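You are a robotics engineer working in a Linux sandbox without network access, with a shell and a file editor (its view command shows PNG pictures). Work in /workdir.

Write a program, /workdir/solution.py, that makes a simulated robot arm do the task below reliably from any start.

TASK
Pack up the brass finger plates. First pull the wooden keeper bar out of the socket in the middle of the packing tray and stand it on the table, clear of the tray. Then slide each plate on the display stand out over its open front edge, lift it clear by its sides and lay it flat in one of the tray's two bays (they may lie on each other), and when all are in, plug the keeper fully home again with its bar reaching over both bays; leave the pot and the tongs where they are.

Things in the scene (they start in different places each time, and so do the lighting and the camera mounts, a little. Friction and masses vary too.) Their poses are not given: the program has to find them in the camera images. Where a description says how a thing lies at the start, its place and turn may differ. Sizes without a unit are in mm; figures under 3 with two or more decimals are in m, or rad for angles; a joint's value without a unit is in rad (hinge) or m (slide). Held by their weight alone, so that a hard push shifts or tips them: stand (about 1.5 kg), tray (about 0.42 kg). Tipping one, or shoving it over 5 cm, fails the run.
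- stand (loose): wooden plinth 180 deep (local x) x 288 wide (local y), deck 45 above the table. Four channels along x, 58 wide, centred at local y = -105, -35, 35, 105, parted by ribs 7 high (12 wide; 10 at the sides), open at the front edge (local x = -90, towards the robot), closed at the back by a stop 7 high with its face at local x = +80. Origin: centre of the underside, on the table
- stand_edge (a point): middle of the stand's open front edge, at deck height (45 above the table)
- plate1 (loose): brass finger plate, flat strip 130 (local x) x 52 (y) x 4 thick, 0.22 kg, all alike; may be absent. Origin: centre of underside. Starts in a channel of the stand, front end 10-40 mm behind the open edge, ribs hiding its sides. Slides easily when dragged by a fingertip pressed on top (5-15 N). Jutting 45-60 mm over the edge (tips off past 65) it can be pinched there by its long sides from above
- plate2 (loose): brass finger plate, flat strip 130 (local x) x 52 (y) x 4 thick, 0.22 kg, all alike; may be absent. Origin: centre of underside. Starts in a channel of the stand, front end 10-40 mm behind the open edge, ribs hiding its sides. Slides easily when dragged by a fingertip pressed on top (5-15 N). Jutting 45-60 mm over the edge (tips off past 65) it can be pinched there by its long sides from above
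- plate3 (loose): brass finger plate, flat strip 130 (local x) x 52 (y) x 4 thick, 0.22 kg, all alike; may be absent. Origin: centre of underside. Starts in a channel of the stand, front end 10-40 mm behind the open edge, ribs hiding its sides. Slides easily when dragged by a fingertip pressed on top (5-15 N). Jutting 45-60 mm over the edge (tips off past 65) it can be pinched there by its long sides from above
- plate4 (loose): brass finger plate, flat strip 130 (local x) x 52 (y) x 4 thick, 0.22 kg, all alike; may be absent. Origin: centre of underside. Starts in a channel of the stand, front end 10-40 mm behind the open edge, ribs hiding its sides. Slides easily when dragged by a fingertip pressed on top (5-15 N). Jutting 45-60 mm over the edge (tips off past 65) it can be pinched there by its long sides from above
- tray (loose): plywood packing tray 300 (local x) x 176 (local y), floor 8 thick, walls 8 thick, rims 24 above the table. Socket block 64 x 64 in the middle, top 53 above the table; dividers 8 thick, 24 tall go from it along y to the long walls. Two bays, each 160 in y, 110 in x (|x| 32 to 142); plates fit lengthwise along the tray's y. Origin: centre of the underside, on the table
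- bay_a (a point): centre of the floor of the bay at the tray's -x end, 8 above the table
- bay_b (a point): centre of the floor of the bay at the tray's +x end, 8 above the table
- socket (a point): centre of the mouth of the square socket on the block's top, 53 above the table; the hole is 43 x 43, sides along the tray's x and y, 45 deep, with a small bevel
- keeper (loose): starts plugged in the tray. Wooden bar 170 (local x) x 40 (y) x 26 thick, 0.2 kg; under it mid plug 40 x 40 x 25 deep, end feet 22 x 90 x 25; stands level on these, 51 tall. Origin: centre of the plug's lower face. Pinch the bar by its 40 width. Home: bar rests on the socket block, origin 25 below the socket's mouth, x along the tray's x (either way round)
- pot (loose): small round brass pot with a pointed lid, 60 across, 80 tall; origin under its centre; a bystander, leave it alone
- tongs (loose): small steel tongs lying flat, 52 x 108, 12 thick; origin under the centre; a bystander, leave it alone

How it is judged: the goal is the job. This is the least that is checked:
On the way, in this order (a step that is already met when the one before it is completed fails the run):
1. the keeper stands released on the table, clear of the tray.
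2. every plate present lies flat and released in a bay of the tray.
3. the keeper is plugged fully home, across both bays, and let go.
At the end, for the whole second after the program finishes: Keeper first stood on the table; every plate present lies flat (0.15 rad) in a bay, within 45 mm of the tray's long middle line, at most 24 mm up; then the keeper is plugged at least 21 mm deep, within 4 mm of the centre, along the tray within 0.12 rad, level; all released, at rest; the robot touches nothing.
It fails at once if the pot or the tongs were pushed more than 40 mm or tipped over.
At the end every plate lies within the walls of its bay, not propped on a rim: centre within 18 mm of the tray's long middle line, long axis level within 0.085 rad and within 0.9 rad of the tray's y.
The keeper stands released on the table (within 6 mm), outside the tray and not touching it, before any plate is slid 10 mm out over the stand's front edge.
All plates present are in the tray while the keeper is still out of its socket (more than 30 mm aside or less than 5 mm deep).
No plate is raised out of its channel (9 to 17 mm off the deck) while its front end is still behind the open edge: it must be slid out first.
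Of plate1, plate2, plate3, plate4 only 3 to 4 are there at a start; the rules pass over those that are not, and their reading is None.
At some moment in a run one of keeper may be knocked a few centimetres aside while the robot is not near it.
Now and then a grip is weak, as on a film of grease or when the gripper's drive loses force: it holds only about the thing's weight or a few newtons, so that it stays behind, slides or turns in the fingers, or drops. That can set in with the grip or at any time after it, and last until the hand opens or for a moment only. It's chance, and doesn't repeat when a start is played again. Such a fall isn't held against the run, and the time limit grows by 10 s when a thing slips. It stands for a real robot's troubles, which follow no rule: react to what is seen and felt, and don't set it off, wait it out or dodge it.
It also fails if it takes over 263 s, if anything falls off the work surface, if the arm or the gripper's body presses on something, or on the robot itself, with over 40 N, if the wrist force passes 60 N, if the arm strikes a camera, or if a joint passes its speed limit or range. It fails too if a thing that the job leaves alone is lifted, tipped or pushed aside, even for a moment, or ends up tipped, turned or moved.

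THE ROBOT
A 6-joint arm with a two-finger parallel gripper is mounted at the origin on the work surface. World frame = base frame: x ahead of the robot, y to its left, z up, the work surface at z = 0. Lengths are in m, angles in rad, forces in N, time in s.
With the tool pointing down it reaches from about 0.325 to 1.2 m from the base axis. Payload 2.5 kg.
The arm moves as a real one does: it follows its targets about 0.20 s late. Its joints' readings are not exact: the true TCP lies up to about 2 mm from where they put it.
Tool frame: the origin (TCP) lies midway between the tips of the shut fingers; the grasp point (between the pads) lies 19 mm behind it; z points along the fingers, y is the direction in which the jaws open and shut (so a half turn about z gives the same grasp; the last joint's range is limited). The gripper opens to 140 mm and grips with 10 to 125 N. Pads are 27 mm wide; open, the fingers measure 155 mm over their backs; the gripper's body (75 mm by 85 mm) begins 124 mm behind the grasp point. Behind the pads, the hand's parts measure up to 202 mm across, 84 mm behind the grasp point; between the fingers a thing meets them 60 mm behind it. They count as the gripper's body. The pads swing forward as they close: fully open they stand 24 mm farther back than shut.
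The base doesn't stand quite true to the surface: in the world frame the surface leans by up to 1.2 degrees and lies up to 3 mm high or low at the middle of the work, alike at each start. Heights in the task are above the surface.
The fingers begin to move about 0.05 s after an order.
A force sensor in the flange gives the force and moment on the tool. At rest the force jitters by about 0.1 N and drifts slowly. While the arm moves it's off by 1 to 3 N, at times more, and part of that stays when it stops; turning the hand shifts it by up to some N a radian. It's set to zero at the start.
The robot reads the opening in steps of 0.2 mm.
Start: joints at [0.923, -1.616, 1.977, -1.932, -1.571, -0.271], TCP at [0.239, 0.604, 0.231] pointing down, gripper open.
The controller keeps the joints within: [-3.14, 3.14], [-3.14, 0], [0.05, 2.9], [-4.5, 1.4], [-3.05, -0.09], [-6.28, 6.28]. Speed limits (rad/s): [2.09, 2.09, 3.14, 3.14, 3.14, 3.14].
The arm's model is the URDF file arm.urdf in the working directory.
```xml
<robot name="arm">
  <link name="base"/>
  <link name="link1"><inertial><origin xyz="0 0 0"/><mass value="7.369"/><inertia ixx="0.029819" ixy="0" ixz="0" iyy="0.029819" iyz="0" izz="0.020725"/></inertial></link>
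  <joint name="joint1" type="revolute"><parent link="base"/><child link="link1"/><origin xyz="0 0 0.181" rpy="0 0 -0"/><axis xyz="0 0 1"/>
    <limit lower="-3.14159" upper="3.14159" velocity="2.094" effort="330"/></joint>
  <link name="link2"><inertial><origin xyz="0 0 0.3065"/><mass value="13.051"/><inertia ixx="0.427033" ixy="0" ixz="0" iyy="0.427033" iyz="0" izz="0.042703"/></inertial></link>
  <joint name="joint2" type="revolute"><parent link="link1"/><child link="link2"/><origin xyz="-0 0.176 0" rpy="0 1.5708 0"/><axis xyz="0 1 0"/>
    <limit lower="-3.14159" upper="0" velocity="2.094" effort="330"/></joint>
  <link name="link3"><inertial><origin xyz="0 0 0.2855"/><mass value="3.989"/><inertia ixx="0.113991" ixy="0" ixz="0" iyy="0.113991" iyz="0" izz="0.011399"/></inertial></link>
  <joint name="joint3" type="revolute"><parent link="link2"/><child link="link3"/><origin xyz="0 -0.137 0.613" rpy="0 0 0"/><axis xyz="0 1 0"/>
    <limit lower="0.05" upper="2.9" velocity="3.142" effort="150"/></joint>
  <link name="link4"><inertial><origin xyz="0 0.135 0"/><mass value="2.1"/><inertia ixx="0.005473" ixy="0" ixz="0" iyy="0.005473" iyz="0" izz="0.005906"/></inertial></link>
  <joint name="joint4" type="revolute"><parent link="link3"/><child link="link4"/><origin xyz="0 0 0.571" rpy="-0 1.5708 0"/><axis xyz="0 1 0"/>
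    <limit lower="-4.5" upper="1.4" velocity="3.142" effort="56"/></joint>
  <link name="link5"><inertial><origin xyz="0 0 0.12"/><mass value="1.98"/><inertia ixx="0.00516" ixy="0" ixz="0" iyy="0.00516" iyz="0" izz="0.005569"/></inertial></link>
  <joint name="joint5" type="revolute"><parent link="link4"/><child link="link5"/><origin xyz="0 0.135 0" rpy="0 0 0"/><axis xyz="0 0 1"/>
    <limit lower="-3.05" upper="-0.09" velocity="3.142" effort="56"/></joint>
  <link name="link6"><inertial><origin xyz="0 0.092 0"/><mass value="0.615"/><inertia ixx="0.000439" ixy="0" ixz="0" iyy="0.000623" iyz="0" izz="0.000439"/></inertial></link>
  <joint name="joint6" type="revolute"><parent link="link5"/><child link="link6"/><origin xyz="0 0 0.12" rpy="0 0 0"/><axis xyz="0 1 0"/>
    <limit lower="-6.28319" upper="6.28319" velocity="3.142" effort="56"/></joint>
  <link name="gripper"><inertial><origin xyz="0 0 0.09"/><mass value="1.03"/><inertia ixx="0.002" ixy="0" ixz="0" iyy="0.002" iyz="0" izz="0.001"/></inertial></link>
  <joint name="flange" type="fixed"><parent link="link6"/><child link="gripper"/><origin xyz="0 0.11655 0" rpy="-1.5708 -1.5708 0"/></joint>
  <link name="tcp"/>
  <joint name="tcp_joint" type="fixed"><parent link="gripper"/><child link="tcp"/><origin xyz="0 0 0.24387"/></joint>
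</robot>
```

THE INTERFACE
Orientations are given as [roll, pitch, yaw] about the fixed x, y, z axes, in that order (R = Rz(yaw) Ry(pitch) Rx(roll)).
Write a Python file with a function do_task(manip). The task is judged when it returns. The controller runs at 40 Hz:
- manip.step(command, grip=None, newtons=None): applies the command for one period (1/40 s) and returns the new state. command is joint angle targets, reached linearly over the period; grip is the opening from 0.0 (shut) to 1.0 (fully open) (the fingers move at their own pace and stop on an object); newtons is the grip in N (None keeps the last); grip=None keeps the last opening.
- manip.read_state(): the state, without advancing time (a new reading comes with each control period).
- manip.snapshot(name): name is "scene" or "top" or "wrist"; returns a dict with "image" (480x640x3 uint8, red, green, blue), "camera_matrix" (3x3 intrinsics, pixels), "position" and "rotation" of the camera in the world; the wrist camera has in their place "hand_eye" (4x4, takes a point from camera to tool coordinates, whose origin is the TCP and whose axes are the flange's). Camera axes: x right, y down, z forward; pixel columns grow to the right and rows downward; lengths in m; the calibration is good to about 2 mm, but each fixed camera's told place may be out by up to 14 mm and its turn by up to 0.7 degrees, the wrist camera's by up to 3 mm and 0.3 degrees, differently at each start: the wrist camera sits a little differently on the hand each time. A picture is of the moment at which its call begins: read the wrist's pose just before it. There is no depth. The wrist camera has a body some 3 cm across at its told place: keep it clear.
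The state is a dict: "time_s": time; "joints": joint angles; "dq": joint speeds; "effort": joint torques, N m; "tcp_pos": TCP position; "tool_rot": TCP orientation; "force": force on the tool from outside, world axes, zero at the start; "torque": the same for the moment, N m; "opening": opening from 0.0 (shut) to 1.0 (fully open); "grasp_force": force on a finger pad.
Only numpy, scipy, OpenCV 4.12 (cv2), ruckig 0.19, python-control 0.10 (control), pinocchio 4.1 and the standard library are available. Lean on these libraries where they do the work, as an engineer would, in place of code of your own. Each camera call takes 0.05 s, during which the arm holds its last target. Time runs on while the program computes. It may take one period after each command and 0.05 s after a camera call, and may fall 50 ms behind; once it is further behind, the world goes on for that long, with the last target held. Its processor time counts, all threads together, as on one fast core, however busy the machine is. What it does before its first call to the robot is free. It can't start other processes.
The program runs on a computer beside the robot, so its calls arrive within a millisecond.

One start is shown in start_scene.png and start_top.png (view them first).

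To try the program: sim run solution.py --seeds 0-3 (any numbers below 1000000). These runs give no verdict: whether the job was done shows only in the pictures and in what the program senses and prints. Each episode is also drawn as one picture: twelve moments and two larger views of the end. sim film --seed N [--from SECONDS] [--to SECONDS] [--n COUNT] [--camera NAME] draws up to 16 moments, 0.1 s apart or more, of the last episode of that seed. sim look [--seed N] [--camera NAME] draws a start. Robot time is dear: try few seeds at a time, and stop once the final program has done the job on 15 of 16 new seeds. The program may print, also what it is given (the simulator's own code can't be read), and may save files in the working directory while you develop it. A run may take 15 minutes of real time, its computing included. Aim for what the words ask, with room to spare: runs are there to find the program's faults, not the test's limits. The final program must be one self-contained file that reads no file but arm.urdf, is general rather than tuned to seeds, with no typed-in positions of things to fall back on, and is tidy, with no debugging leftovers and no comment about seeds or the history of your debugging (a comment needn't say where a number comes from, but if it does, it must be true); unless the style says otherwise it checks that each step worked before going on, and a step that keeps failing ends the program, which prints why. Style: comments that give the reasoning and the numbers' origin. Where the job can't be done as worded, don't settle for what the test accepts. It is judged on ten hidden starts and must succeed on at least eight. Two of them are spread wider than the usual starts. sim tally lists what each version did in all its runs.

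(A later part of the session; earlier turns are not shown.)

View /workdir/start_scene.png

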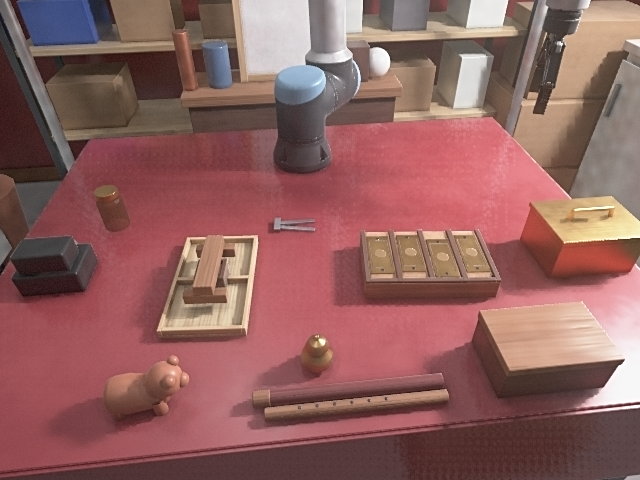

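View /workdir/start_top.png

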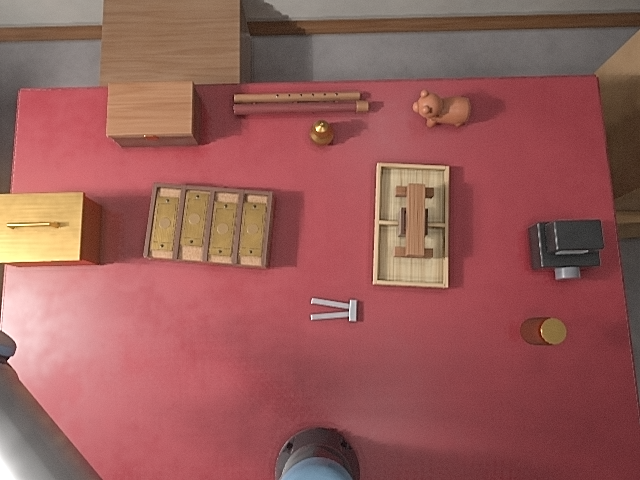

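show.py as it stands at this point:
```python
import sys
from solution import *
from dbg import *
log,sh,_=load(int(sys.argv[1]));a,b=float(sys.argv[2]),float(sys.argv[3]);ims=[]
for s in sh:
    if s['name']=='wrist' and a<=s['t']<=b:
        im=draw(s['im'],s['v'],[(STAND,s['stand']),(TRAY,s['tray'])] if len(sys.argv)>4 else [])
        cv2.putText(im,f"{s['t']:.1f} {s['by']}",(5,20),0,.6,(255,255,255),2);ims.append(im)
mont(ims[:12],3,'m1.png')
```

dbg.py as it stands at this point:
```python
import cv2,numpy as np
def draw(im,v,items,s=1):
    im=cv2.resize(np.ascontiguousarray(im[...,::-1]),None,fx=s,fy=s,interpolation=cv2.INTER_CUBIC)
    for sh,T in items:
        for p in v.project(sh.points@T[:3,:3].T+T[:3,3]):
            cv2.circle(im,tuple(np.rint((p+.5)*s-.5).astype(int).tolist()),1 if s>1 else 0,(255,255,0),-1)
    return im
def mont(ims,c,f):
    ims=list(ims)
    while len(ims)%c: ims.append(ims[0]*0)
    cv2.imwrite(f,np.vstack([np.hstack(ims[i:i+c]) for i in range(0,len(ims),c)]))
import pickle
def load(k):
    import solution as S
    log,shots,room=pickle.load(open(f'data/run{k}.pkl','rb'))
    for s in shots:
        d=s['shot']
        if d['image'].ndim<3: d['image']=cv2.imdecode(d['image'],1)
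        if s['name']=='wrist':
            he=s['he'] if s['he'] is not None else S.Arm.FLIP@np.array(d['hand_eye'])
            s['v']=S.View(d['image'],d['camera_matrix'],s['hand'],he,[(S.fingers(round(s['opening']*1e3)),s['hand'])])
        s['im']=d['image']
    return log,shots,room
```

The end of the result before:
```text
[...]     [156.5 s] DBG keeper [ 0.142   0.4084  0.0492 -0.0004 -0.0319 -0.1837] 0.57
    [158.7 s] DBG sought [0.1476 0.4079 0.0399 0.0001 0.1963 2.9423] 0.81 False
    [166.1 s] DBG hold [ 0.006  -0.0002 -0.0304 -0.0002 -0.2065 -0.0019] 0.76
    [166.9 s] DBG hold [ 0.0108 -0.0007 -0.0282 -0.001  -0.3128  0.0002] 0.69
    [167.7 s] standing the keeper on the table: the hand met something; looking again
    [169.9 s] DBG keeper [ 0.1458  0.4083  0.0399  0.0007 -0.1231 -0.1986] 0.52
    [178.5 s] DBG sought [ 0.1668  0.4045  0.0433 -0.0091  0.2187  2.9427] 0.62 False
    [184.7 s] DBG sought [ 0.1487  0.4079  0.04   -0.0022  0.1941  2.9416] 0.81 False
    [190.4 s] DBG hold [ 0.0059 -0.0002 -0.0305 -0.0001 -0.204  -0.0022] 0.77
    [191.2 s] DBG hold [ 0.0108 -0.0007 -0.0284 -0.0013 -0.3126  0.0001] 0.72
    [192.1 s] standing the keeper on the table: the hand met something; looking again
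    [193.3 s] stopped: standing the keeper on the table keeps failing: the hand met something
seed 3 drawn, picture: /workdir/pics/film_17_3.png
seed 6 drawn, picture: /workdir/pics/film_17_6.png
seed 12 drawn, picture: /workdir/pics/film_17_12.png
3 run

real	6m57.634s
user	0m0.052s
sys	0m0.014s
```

```bash
cd /workdir; python3 show.py 13 44 66; python3 - <<'E'
from dbg import *
np.set_printoptions(precision=3,suppress=True,linewidth=200)
log,sh,_=load(13)
for r in log[(log[:,0]>45.3)&(log[:,0]<48.6)][::4]: print(r[[0,1,2,3,10,11,12,16,17]])
f=np.linalg.norm(log[:,10:13],axis=1);i=f.argmax();print(log[i-8:i+4][:,[0,1,2,3,10,11,12,16,17]])
E
```

View /workdir/m1.png

```text
[45.325  0.447  0.365  0.107 -0.472  1.538 -1.977  0.269 49.199]
[45.425  0.445  0.365  0.107  0.196  1.554 -1.865  0.269 49.199]
[45.525  0.434  0.367  0.107  1.317  1.544 -2.369  0.269 49.199]
[45.625  0.413  0.37   0.107  1.886  1.296 -1.795  0.269 49.199]
[45.725  0.389  0.374  0.107  1.077  0.167  0.82   0.336  0.   ]
[45.825  0.364  0.377  0.107  1.483  1.131 -0.782  0.336  0.   ]
[45.925  0.339  0.381  0.107  0.764  0.519  0.077  0.336  0.   ]
[46.025  0.315  0.384  0.107  5.635  0.938  4.961  0.265 52.013]
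[46.125  0.29   0.388  0.107  4.745  0.408  6.274  0.265 51.993]
[46.225  0.265  0.391  0.107  5.352  0.703  5.81   0.265 52.023]
[46.325  0.24   0.395  0.107  4.855  0.757  6.532  0.265 52.037]
[46.425  0.216  0.399  0.107  3.976  0.834  6.321  0.265 52.053]
[46.525  0.191  0.402  0.107  4.908  0.588  6.864  0.265 52.071]
[46.625  0.167  0.406  0.107  3.053  1.52   7.043  0.265 52.088]
[46.725  0.149  0.408  0.107  3.318  0.77   6.238  0.265 52.137]
[46.825  0.141  0.409  0.107  3.659  1.534  7.883  0.265 52.167]
[46.925  0.14   0.409  0.107  2.454  1.18   7.8    0.265 52.194]
[47.025  0.14   0.409  0.107  3.556  1.785  7.624  0.265 52.207]
[47.125  0.14   0.409  0.107  3.797  1.615  7.082  0.265 52.184]
[47.225  0.14   0.409  0.107  4.021  1.282  7.545  0.265 52.177]
[47.325  0.14   0.409  0.107  4.353  1.538  7.062  0.265 52.169]
[47.592  0.14   0.409  0.107  4.688  1.492  7.868  0.265 52.158]
[47.692  0.14   0.409  0.105  3.304  1.201  8.896  0.265 52.262]
[47.792  0.14   0.409  0.1    1.032  0.795 12.318  0.265 52.518]
[47.892  0.14   0.409  0.095  0.635  2.693 11.93   0.265 52.532]
[47.992  0.14   0.409  0.09  -0.107  2.31  13.244  0.265 52.726]
[48.092  0.14   0.409  0.085 -0.783  3.164 14.524  0.265 52.968]
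[48.192  0.14   0.409  0.08  -6.033  3.7    0.382  0.265 51.659]
[48.292  0.141  0.41   0.091 -0.039  3.219 -0.719  0.265 51.733]
[48.392  0.141  0.41   0.091  0.908  1.983 -3.718  0.265 51.25 ]
[48.492  0.141  0.41   0.091 -0.569  1.506 -2.012  0.265 51.489]
[48.592  0.141  0.41   0.091  0.448  2.378  0.406  0.348  0.   ]
[[ 85.625   0.14    0.41    0.068  -0.283   1.778   1.295   0.415   0.   ]
 [ 85.65    0.14    0.41    0.065   0.383   2.173   1.121   0.415   0.   ]
 [ 85.675   0.14    0.41    0.062  -0.101   1.787   0.93    0.415   0.   ]
 [ 85.7     0.14    0.41    0.06   -0.349   1.87    0.802   0.415   0.   ]
 [ 85.725   0.14    0.41    0.058  -0.179   1.135   0.562   0.415   0.   ]
 [ 85.75    0.14    0.41    0.057   0.122   1.028   0.178   0.385   0.   ]
 [ 85.775   0.14    0.41    0.057  -0.233   0.655  -0.007   0.343   0.   ]
 [ 85.8     0.14    0.41    0.056  -1.813  -4.64   27.975   0.3    16.273]
 [ 85.825   0.141   0.41    0.072 -10.083  -4.809  77.988   0.285  44.715]
 [ 85.85    0.141   0.41    0.072  -9.102  -1.328  65.597   0.279  44.706]
 [ 85.875   0.141   0.41    0.072  -8.017  -0.272  63.265   0.278  44.722]
 [ 85.9     0.141   0.41    0.072  -5.672   3.297  44.814   0.276  45.69 ]]
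```

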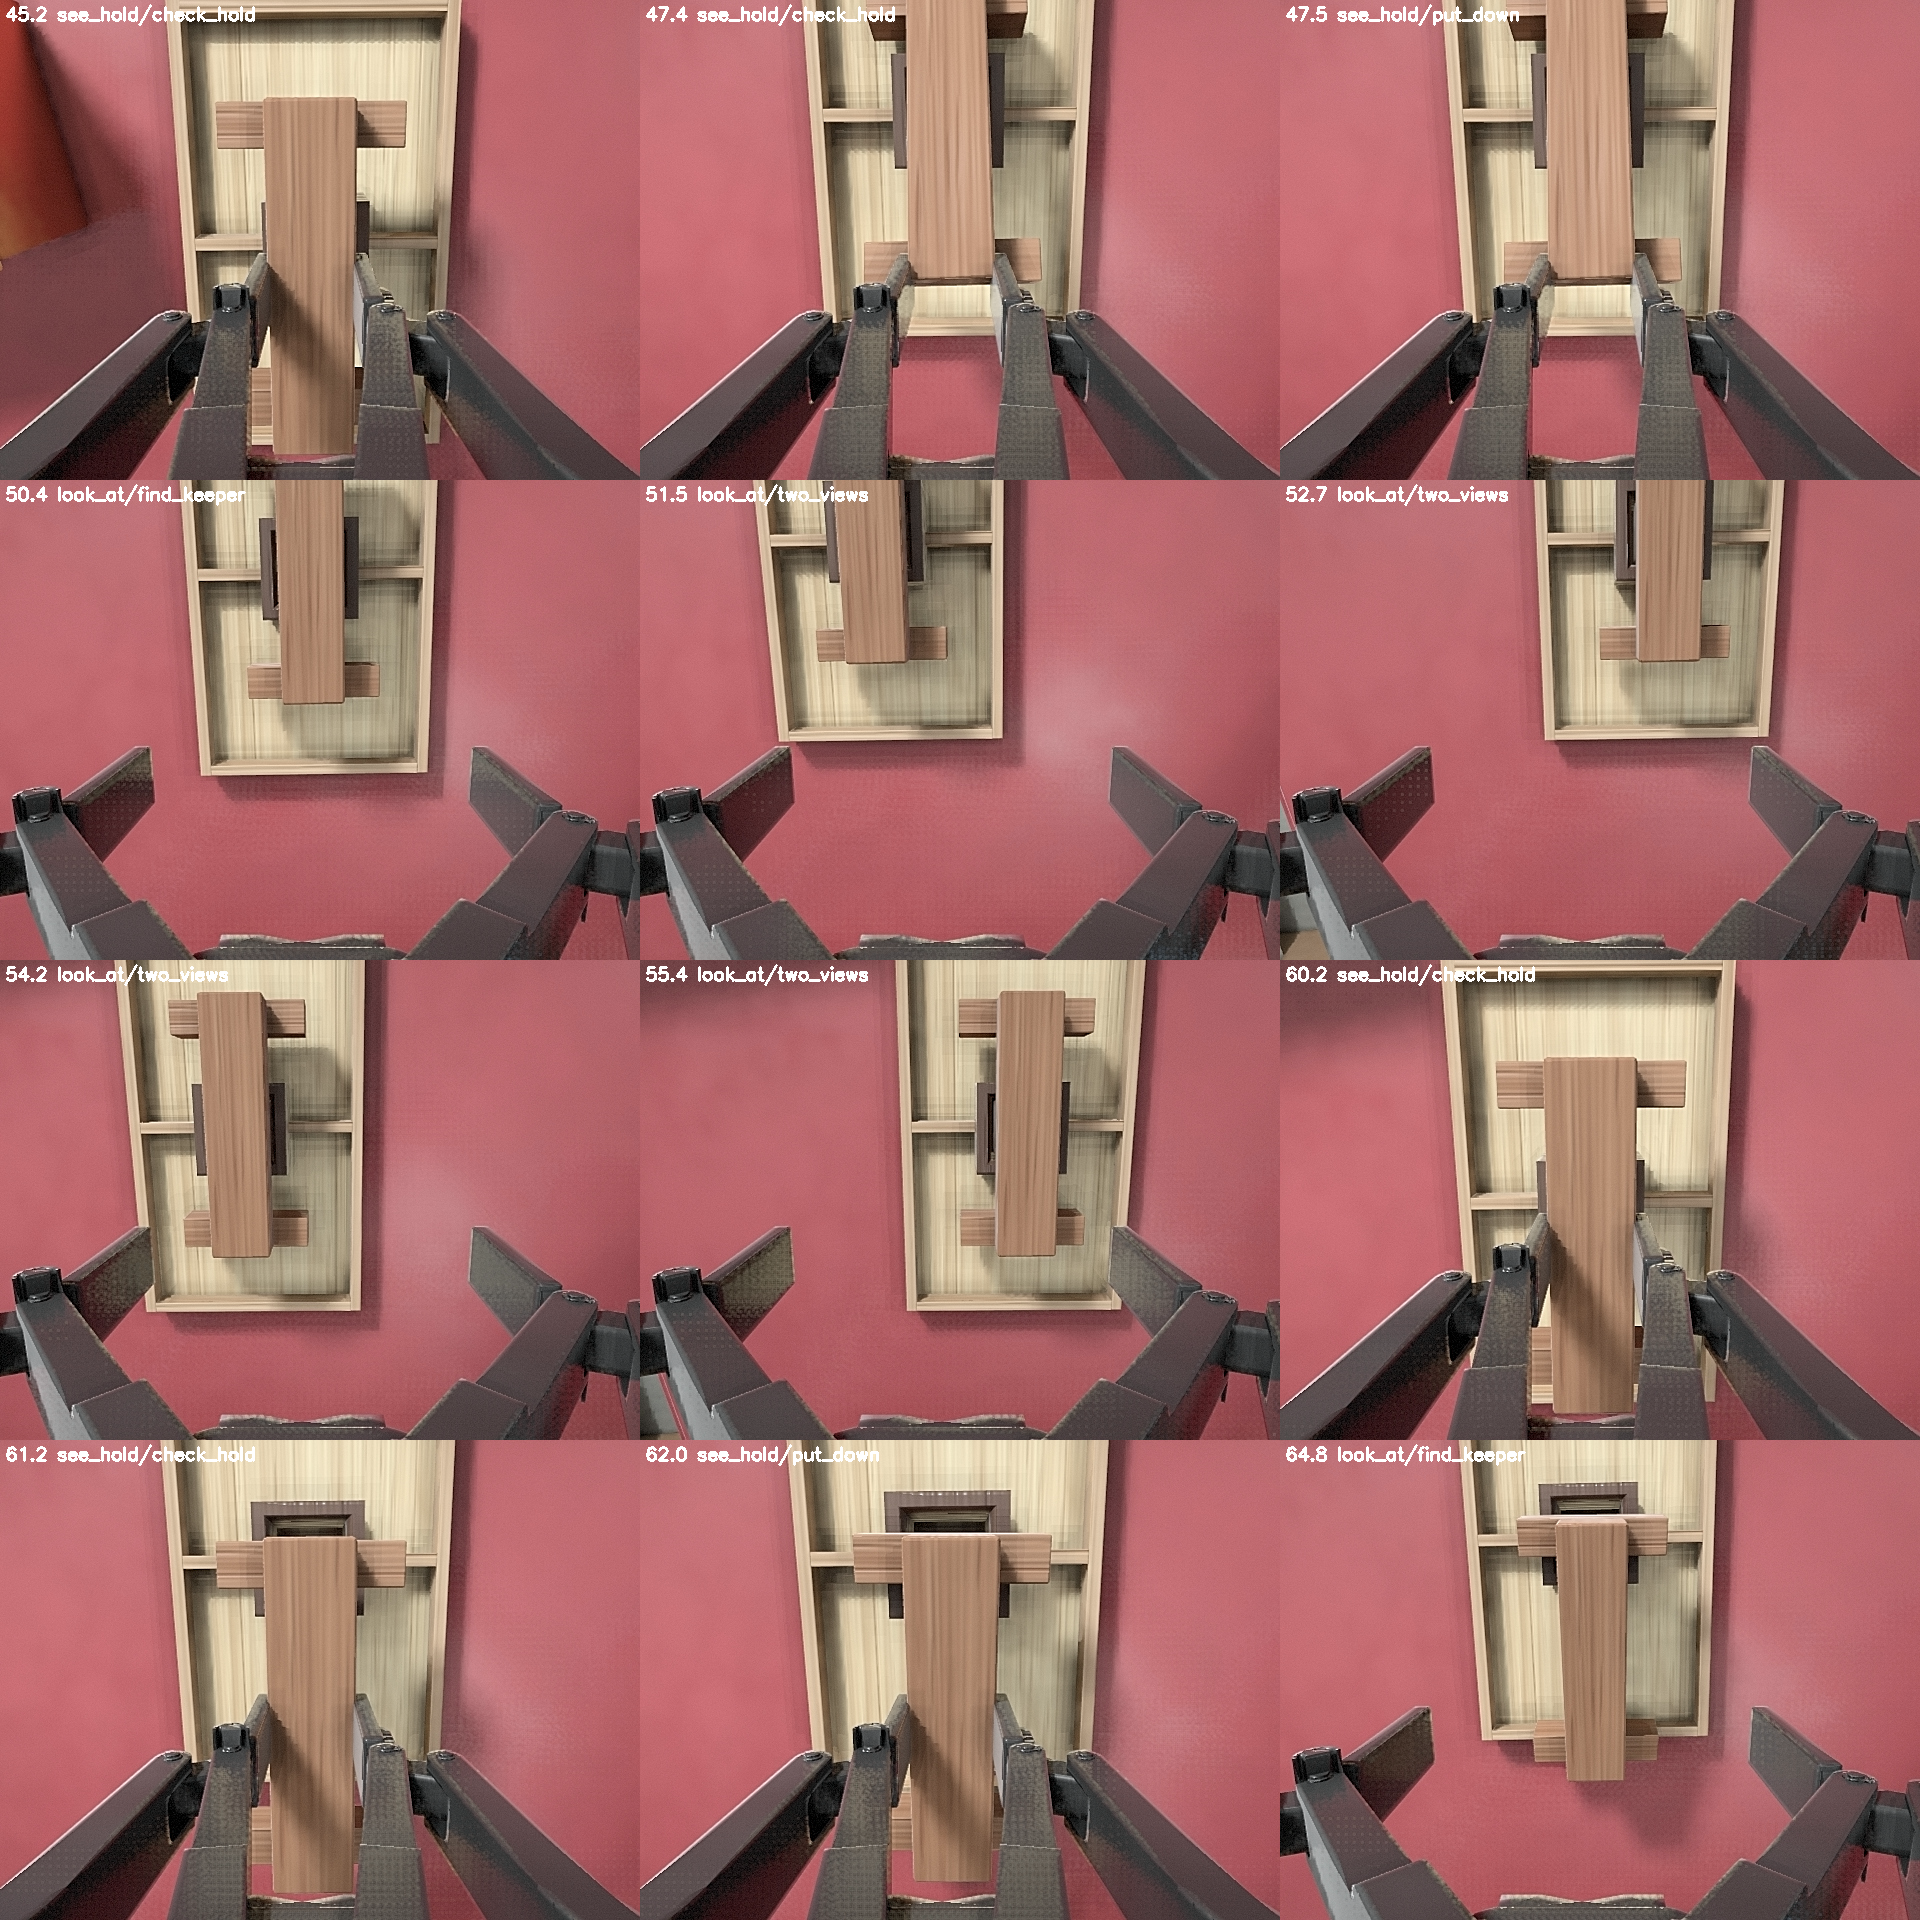

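```bash
cd /workdir; python3 - <<'E'
from dbg import *
np.set_printoptions(precision=1,suppress=True,linewidth=200)
for k in (3,4,8,11,12):
    log,sh,_=load(k);o=[];mg=[]
    for a,b in zip(sh,sh[1:]):
        if a['by'].endswith('check_hold') and b['by'].endswith('check_hold'):
            L=log[(log[:,0]>=a['t'])&(log[:,0]<b['t'])]
            if L[:,17].min()<40: continue
            d=L[:,10:13]-L[0,10:13];o.append((d[:,2].max(),np.linalg.norm(d,axis=1).max()))
    o=np.array(o);print(k,o[:,0],o[:,1])
    # empty moves: biggest change over any 2.5 s window while open and high
    m=(log[:,16]>.9)|(log[:,3]>.12);mx=0
    for i in range(0,len(log)-100,10):
        if m[i:i+100].all(): mx=max(mx,np.linalg.norm(log[i:i+100,10:13]-log[i,10:13],axis=1).max())
    print('  empty',round(mx,1))
log,sh,_=load(6)
np.set_printoptions(precision=3)
for r in log[(log[:,0]>43.8)&(log[:,0]<46.2)][::5]: print(r[[0,3,10,11,12,16,17]])
E
```

```text
3 [0.7 1.3 1.4 1.3 0.7 0.9 1.3 1.5 1.6] [2.  1.5 5.3 1.9 6.  2.1 6.1 2.3 2.3]
  empty 9.9
4 [0.8 1.3 0.5 0.4 1.6 0.9 1.3 1.2 1.4 1.2 1.4] [2.5 1.4 4.5 2.  4.2 2.  4.4 1.9 4.  2.1 2.5]
  empty 6.9
8 [1.4 1.4 0.9 0.7 0.7 0.9 1.4 1.2 1.3 1.  0.9] [2.1 1.8 1.4 2.2 3.5 2.9 2.8 2.1 3.4 2.5 2.9]
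  empty 7.4
11 [0.  2.3 0.9 0.7 1.2 0.7 1.1 1.5 1.4 0.7] [2.8 2.5 3.3 2.1 2.1 2.3 2.3 4.1 2.1 2.8]
  empty 4.8
12 [0.7 1.4 1.1 1.4 1.3 0.7 1.2 0.8] [2.6 1.4 7.9 3.1 7.  7.7 3.  3.3]
  empty 7.7
[43.808  0.099 -1.691  6.69  -2.153  0.269 49.228]
[43.933  0.099 -1.717  6.125 -2.175  0.269 49.228]
[44.108  0.099 -1.413  6.614 -2.387  0.269 49.208]
[44.233  0.099 -0.853  5.7   -2.856  0.269 49.168]
[44.358  0.099 -0.569  4.943 -2.227  0.274 31.994]
[44.483  0.099 -1.497  4.655 -3.302  0.26  56.4  ]
[44.608  0.099  0.171  5.882 -1.377  0.26  56.15 ]
[44.733  0.099 -0.739  6.511 -1.605  0.26  56.152]
[44.858  0.099 -2.307  6.421 -2.289  0.26  56.152]
[44.983  0.099 -1.538  5.888 -1.917  0.26  56.153]
[45.108  0.099 -1.771  5.621 -2.799  0.26  56.153]
[45.233  0.099 -0.798  5.118 -2.372  0.26  56.153]
[45.358  0.099 -0.807  5.878 -2.921  0.26  56.153]
[45.483  0.099 -1.253  5.958 -1.759  0.26  56.154]
[45.608  0.099 -1.314  7.43  -2.339  0.26  56.157]
[45.733  0.099 -1.942  6.976 -2.173  0.26  56.158]
[45.858  0.099 -1.459  5.967 -2.146  0.26  56.158]
[45.983  0.099 -1.232  6.051 -2.033  0.26  56.158]
```

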